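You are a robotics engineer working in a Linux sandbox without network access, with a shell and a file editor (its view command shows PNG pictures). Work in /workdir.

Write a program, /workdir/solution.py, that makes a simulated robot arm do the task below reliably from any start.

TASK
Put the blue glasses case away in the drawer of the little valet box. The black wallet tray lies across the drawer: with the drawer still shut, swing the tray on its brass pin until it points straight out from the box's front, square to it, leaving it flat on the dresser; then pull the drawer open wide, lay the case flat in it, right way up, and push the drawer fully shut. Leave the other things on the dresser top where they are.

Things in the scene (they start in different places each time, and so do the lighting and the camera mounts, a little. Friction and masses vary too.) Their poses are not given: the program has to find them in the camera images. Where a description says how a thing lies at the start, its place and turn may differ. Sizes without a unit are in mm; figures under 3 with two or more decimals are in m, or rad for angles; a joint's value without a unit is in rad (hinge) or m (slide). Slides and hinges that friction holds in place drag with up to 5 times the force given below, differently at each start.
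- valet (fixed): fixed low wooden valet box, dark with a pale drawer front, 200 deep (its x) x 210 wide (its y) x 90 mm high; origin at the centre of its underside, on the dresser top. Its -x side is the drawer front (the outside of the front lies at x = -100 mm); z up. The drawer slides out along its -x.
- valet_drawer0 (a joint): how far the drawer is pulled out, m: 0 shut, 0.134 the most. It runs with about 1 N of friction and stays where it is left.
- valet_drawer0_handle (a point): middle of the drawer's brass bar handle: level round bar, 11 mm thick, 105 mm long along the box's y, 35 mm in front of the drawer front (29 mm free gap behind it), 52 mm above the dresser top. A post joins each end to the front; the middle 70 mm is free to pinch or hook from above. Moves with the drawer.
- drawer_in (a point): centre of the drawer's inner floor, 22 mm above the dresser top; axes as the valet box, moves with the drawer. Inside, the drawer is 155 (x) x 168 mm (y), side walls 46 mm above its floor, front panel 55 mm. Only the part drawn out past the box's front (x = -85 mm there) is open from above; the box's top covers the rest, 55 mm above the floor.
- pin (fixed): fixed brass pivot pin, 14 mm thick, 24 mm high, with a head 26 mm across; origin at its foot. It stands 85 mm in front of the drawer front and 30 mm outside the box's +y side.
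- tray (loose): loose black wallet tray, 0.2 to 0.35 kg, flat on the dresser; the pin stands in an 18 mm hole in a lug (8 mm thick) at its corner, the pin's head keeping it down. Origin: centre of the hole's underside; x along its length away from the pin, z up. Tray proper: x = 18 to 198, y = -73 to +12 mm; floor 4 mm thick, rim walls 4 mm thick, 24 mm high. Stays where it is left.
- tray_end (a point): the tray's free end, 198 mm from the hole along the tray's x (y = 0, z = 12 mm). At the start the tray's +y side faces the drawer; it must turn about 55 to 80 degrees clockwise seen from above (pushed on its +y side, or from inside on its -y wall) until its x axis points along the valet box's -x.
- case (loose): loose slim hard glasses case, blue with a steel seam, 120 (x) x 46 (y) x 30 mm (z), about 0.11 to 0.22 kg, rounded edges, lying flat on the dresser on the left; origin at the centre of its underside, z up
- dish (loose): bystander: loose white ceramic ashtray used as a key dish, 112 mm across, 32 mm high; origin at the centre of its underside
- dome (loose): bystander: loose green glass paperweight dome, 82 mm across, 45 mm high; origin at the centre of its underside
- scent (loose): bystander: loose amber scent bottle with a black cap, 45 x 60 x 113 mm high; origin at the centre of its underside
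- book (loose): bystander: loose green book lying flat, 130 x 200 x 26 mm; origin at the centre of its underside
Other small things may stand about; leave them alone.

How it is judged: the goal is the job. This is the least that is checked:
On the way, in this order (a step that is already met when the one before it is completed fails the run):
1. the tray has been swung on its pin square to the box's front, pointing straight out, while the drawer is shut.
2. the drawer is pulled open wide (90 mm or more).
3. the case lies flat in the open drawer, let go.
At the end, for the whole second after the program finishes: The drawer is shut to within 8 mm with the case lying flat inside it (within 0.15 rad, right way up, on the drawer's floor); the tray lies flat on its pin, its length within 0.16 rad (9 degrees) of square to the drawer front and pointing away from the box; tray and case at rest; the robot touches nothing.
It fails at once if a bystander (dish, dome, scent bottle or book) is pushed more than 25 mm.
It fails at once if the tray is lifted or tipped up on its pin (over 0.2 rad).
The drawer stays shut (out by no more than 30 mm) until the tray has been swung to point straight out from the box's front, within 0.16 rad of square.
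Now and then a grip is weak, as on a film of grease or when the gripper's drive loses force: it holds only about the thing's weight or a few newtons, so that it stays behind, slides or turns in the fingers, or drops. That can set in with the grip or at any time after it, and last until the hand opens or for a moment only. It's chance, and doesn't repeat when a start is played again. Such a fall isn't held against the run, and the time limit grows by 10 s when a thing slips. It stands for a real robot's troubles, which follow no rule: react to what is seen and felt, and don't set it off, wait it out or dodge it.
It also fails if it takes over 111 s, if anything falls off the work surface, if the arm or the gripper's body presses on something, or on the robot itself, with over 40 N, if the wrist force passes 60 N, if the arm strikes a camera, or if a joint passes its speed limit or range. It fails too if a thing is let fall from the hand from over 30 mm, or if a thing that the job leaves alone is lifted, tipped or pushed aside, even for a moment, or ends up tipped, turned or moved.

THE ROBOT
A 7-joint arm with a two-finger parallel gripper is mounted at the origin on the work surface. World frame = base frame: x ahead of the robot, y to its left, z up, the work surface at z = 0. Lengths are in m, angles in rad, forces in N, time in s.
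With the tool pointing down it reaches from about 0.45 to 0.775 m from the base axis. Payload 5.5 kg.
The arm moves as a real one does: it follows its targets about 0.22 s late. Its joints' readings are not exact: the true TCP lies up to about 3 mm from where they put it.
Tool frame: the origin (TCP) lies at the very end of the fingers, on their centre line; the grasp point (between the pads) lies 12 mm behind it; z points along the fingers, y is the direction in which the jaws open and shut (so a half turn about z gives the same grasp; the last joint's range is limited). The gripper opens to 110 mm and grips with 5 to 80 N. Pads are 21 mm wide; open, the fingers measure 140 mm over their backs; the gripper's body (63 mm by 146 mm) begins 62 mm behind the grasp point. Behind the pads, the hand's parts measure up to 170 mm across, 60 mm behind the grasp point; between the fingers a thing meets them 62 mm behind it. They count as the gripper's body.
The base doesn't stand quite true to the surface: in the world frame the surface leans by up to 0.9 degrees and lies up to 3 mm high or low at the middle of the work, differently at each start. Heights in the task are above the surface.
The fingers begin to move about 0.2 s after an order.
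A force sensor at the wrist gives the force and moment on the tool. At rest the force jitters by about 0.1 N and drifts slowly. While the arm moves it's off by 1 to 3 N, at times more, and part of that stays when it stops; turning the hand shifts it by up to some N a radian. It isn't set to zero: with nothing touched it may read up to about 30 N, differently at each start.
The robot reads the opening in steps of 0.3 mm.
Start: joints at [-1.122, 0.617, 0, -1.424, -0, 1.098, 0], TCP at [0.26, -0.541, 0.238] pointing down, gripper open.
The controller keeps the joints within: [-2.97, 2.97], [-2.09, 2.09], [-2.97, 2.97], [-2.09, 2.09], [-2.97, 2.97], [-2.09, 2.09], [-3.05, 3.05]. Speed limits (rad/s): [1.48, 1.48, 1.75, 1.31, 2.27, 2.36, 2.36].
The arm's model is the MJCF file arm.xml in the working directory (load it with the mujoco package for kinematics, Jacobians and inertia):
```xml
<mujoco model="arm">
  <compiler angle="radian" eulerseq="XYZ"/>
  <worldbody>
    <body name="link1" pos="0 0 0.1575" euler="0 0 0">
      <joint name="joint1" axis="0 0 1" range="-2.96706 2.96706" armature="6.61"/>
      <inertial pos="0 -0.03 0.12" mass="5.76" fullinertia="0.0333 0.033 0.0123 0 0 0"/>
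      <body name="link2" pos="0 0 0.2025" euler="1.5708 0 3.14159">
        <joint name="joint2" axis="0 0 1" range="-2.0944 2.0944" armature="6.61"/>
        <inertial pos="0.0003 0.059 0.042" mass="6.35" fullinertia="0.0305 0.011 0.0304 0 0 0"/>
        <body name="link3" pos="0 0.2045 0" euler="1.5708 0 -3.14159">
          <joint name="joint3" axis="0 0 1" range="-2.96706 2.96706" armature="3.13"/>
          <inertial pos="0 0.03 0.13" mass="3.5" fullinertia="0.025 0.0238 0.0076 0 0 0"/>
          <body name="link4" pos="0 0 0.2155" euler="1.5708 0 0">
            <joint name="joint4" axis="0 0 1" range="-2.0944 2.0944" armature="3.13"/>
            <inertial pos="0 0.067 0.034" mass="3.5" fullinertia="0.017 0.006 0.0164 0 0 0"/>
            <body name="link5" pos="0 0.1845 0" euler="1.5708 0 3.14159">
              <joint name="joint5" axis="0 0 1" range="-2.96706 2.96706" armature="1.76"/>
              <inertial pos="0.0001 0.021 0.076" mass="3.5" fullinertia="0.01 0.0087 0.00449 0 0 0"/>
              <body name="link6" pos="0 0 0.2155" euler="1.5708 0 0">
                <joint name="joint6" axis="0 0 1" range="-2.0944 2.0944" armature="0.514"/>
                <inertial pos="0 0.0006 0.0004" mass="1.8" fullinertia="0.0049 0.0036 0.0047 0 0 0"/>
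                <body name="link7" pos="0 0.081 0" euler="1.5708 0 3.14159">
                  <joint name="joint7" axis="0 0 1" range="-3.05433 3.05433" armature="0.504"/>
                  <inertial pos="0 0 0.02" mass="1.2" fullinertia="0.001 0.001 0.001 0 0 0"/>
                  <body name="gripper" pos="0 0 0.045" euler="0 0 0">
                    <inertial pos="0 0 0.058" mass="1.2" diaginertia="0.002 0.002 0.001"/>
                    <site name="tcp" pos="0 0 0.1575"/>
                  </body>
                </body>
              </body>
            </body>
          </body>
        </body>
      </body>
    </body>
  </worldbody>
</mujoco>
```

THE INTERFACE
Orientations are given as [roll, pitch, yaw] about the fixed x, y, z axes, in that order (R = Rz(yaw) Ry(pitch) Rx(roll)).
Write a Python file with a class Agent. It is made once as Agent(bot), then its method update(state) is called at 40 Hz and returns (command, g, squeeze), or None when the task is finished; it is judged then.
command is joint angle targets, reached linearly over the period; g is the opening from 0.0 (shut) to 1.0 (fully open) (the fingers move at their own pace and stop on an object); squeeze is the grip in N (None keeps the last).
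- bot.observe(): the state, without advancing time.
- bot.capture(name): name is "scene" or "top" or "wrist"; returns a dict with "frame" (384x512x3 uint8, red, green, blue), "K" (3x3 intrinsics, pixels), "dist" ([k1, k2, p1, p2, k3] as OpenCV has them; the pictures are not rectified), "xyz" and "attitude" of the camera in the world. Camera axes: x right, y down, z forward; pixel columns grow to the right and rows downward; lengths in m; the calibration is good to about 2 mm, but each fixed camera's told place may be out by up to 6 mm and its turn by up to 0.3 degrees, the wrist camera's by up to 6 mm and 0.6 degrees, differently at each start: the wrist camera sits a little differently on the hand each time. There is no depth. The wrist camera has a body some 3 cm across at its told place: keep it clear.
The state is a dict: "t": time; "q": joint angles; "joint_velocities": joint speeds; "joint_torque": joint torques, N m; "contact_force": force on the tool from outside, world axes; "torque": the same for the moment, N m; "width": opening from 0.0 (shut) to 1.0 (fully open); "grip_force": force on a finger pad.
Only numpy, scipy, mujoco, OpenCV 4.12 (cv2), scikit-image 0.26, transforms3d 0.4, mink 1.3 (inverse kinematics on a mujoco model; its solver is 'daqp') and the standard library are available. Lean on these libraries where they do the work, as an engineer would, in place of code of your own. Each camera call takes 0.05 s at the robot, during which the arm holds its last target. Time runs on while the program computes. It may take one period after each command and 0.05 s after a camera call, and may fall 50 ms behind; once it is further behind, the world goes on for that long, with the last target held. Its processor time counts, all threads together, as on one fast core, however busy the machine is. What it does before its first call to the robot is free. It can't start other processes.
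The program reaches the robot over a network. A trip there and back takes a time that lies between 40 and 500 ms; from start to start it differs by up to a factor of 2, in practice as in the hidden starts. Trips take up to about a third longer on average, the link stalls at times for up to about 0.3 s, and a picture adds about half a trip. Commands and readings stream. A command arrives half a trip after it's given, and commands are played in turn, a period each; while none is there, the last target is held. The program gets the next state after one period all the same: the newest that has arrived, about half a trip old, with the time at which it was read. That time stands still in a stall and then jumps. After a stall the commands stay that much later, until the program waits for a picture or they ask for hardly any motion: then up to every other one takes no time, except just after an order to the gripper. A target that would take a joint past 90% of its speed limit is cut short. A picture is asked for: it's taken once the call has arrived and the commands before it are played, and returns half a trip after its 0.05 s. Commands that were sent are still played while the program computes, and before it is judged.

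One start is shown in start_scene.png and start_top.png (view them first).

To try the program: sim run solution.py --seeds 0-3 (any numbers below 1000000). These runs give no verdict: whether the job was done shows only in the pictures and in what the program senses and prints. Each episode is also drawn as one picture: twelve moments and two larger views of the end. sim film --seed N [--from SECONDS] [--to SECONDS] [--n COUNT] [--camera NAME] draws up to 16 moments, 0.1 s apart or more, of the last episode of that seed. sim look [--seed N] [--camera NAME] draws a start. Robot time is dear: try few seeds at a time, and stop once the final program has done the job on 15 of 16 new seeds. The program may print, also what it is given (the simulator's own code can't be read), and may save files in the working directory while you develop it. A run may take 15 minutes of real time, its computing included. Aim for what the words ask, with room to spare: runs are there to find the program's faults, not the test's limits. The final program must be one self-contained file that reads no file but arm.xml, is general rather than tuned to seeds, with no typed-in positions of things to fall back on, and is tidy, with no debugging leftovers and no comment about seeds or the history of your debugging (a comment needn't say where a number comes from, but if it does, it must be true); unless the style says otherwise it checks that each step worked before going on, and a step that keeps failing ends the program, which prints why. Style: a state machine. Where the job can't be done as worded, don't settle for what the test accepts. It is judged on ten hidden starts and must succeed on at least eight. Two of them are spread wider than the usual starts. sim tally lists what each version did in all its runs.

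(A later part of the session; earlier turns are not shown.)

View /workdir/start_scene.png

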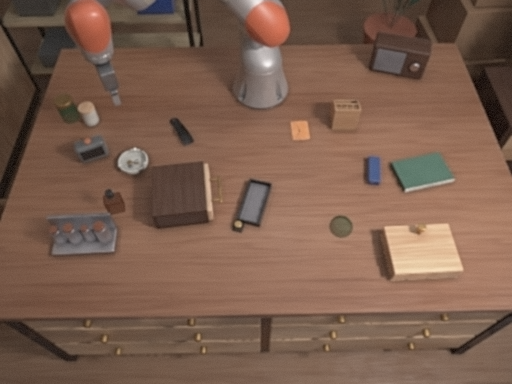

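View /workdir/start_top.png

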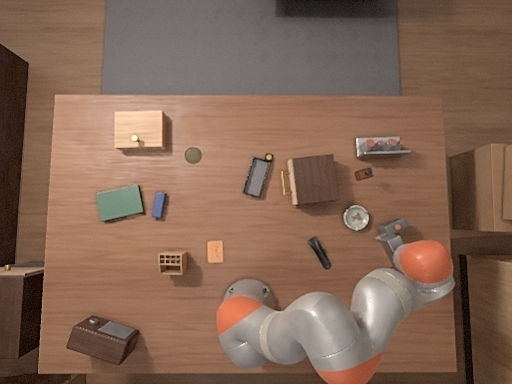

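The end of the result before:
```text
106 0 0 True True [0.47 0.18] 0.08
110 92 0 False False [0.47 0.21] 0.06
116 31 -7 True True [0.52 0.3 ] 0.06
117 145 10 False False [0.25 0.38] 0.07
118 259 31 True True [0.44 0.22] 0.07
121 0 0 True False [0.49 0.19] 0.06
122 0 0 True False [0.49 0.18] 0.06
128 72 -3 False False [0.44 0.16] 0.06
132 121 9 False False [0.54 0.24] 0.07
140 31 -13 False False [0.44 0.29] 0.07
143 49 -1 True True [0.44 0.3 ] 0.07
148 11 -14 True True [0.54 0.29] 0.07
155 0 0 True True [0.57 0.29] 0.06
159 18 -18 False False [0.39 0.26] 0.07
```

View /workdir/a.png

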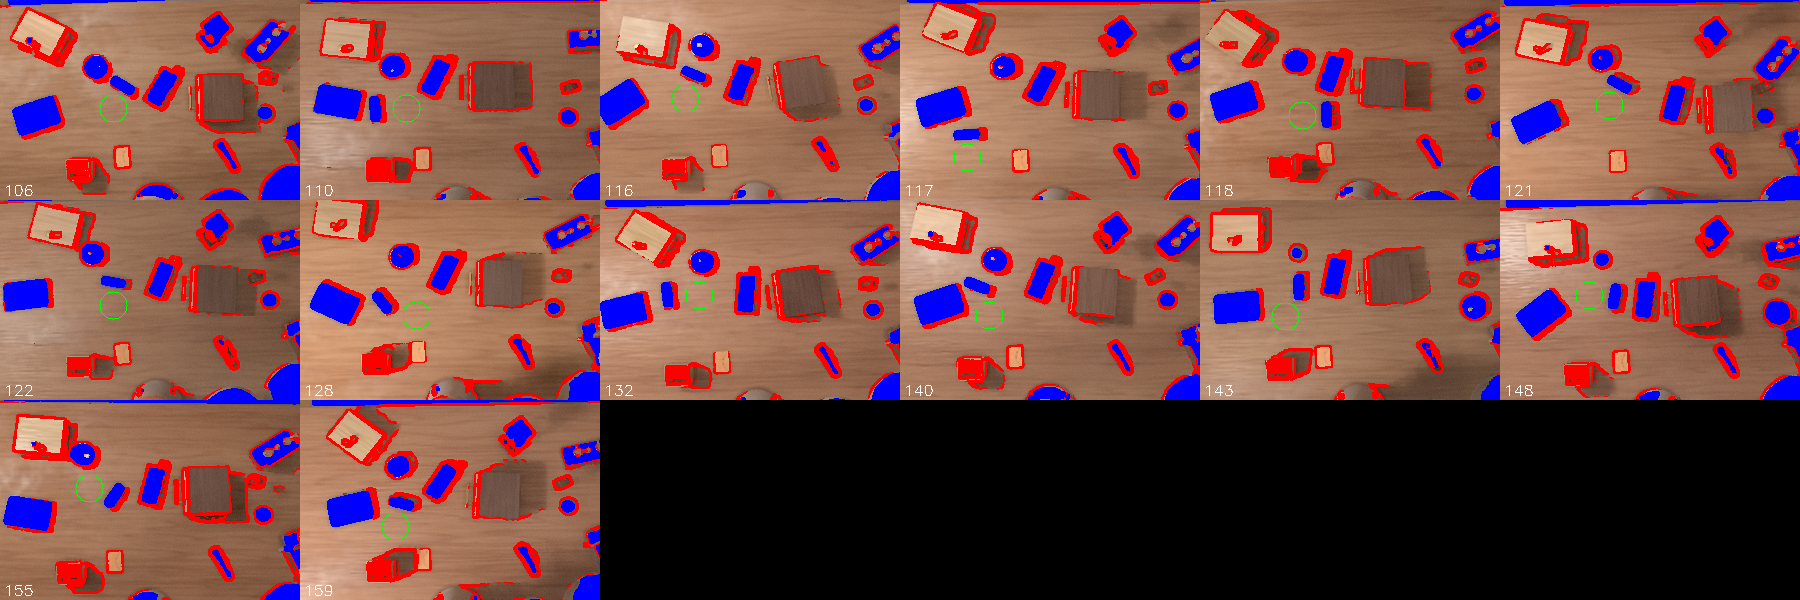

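```bash
cd /workdir; cat dev/p1.py dev/p2.py > solution.py; cat solution.py dev/dbg.py > dev/run.py; sim run dev/run.py --seeds 106,110,117,132,148
```

```text
seed 106: ran (69.36 s, 1.66 s of it while the program computed)
  peaks (forces smoothed over 0.04 s; joint_speed as a share of its limit): {'wrist_N': 18.47, 'joint_speed': 0.69}
  printed:
    id 218812_18444
      0.7 survey dF=0 
      7.4 measure dF=5 (([-1.8,  0.5,  2.1, -0.9,  7. , -1.1]), ([  502.2,  -301.3,    -3. ,     4.2,     3.4, -1575.7]), ([59.]))
      7.4 check_sweep dF=0 
      9.7 find_case dF=4 (([-448.6,   72.6,   16.2]), ([-0.3,  0.1, 57.5]))
        overlap 0.993 0.04563855203619909 24.989789128303528
      14.9 pick_case dF=3 
      19.4 move_case_aside dF=19 
      21.5 find_case dF=2 (([-524.9,  -16.5,   16. ]), ([ 0.1, -0.3, 57.5]))
      29.2 swing_tray dF=4 
      31.5 check_tray dF=3 (([ 2.7, -0.1]), ([0.3]))
      38.6 open_drawer dF=17 
      40.6 check_open dF=3 [126.2]
      42.9 find_case dF=4 (([-398.8,  -16.7,   16.4]), ([ 0.1, -0.8, 57.6]))
        overlap 0.989 0.04563855203619909 24.989969730377197
      48.1 pick_case dF=3 
      53.8 lay_case dF=3 
      55.7 find_case dF=2 (([-21.5,  -0.3,  34.1]), ([  0.3,  -1. , 179.7]))
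        jaws 0.015494570135746606
      63.8 shut_drawer dF=19 
      65.9 check_shut dF=3 [0.6]
      67.6 check_tray dF=4 (([ 2.7, -0. ]), ([0.3]))
    Done: tray 0.3 degrees from square, drawer out by 0.6 mm.
seed 110: ran (60.32 s, 1.62 s of it while the program computed)
  peaks (forces smoothed over 0.04 s; joint_speed as a share of its limit): {'wrist_N': 18.3, 'joint_speed': 0.7}
  printed:
    id 218812_18446
      0.6 survey dF=0 
      7.9 measure dF=5 (([-0.1, -3.8,  2. , -3.3,  0.5,  0.1]), ([  571.3,  -160.2,     0.1,     6.7,    -0.7, -1565.2]), ([63.4]))
        sweep 6382 [-6.9 -6.8 -6.8 -6.7 -6.5]
      10.2 check_sweep dF=4 
      18.4 swing_tray dF=4 
      20.8 check_tray dF=4 (([2.3, 0.9]), ([0.2]))
      28.3 open_drawer dF=15 
      30.4 check_open dF=3 [126.6]
      32.6 find_case dF=4 (([-411.9,  -94.5,   15.6]), ([ 0.4, -2.1,  5. ]))
        overlap 0.989 0.04563855203619909 24.999946653842926
      38.4 pick_case dF=3 
      44.3 lay_case dF=3 
      46.3 find_case dF=3 (([-21.2,  -1.6,  36.6]), ([ 0.2, -4.8,  0.3]))
        jaws 0.014931131221719456
      54.4 shut_drawer dF=19 
      56.4 check_shut dF=3 [0.4]
      58.5 check_tray dF=3 (([2.2, 1. ]), ([0.3]))
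    Done: tray 0.3 degrees from square, drawer out by 0.4 mm.
seed 117: ran (11.77 s, 1.61 s of it while the program computed)
  peaks (forces smoothed over 0.04 s; joint_speed as a share of its limit): {'wrist_N': 4.28, 'joint_speed': 0.7}
  printed:
    id 218812_18445
      0.7 survey dF=0 
      7.8 measure dF=5 (([ 0.3,  4.3, -4.6, -0.1, -3.1, -1.5]), ([  535.5,  -193.2,    -1.1,    -6.4,     2. , -1607.8]), ([64.5]))
        sweep 10440 [10.9 10.9 11.  11.  11.1]
        sweep 10440 [10.9 10.9 11.  11.  11. ]
      9.9 check_sweep dF=5 
    9.9 s, check_sweep: a thing that must be left alone stands 11 mm inside the tray's sweep, so the tray can't be swung without pushing it
    Giving up in check_sweep: a thing that must be left alone stands 11 mm inside the tray's sweep, so the tray can't be swung without pushing it
seed 132: ran (11.48 s, 1.66 s of it while the program computed)
  peaks (forces smoothed over 0.04 s; joint_speed as a share of its limit): {'wrist_N': 3.07, 'joint_speed': 0.7}
  printed:
    id 218812_18447
      0.7 survey dF=0 
      7.4 measure dF=3 (([-2.9,  1. ,  1.9,  2.8,  4.5, -0.1]), ([  547.4,  -199.9,     3. ,     0.5,   -10.8, -1451.2]), ([79.1]))
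        sweep 11726 [14.1 14.1 14.1 14.3 14.3]
        sweep 11726 [12.8 12.8 12.9 13.2 13.5]
      9.6 check_sweep dF=4 
    9.6 s, check_sweep: a thing that must be left alone stands 14 mm inside the tray's sweep, so the tray can't be swung without pushing it
    Giving up in check_sweep: a thing that must be left alone stands 14 mm inside the tray's sweep, so the tray can't be swung without pushing it
seed 148: ran (74.79 s, 1.52 s of it while the program computed)
  peaks (forces smoothed over 0.04 s; joint_speed as a share of its limit): {'wrist_N': 19.88, 'joint_speed': 0.7}
  printed:
    id 218822_19416
      0.7 survey dF=0 
      7.4 measure dF=4 (([-0.3,  3.5,  2.3, -2.6,  4.7, -3.4]), ([  508.3,  -194. ,    -0.9,    -3.8,     6.1, -1514. ]), ([79.7]))
        sweep 5149 [-8.9 -8.9 -8.9 -8.3 -8.2]
      10.0 check_sweep dF=4 
      12.0 find_case dF=2 (([-372.9,   58.8,   16.5]), ([ -1.2,  -0. , 169.2]))
        overlap 0.983 0.04563855203619909 24.954388439655304
      17.6 pick_case dF=3 
      22.3 move_case_aside dF=19 
      24.4 find_case dF=2 (([-477.7,   87.2,   16.3]), ([ -0.1,  -2.2, 169.5]))
      33.7 swing_tray dF=2 
      36.0 check_tray dF=3 (([ 2.4, -0.2]), ([0.1]))
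      43.3 open_drawer dF=18 
      45.3 check_open dF=3 [126.7]
      47.5 find_case dF=4 (([-351.1,   87.1,   16.2]), ([ -0.1,  -2.4, 169.5]))
        overlap 0.968 0.04563855203619909 24.99990552663803
      53.0 pick_case dF=3 
      58.9 lay_case dF=19 
      60.9 find_case dF=2 (([-21.1,  -0.4,  34.9]), ([-0.1,  1.9,  3.5]))
        jaws 0.015494570135746606
      69.0 shut_drawer dF=20 
      71.0 check_shut dF=3 [0.5]
      72.9 check_tray dF=4 (([ 2.3, -0.3]), ([0.1]))
    Done: tray 0.1 degrees from square, drawer out by 0.5 mm.
seed 106 drawn, picture: /workdir/pics/film_19_106.png
seed 110 drawn, picture: /workdir/pics/film_19_110.png
seed 117 drawn, picture: /workdir/pics/film_19_117.png
seed 132 drawn, picture: /workdir/pics/film_19_132.png
seed 148 drawn, picture: /workdir/pics/film_19_148.png
5 run
```

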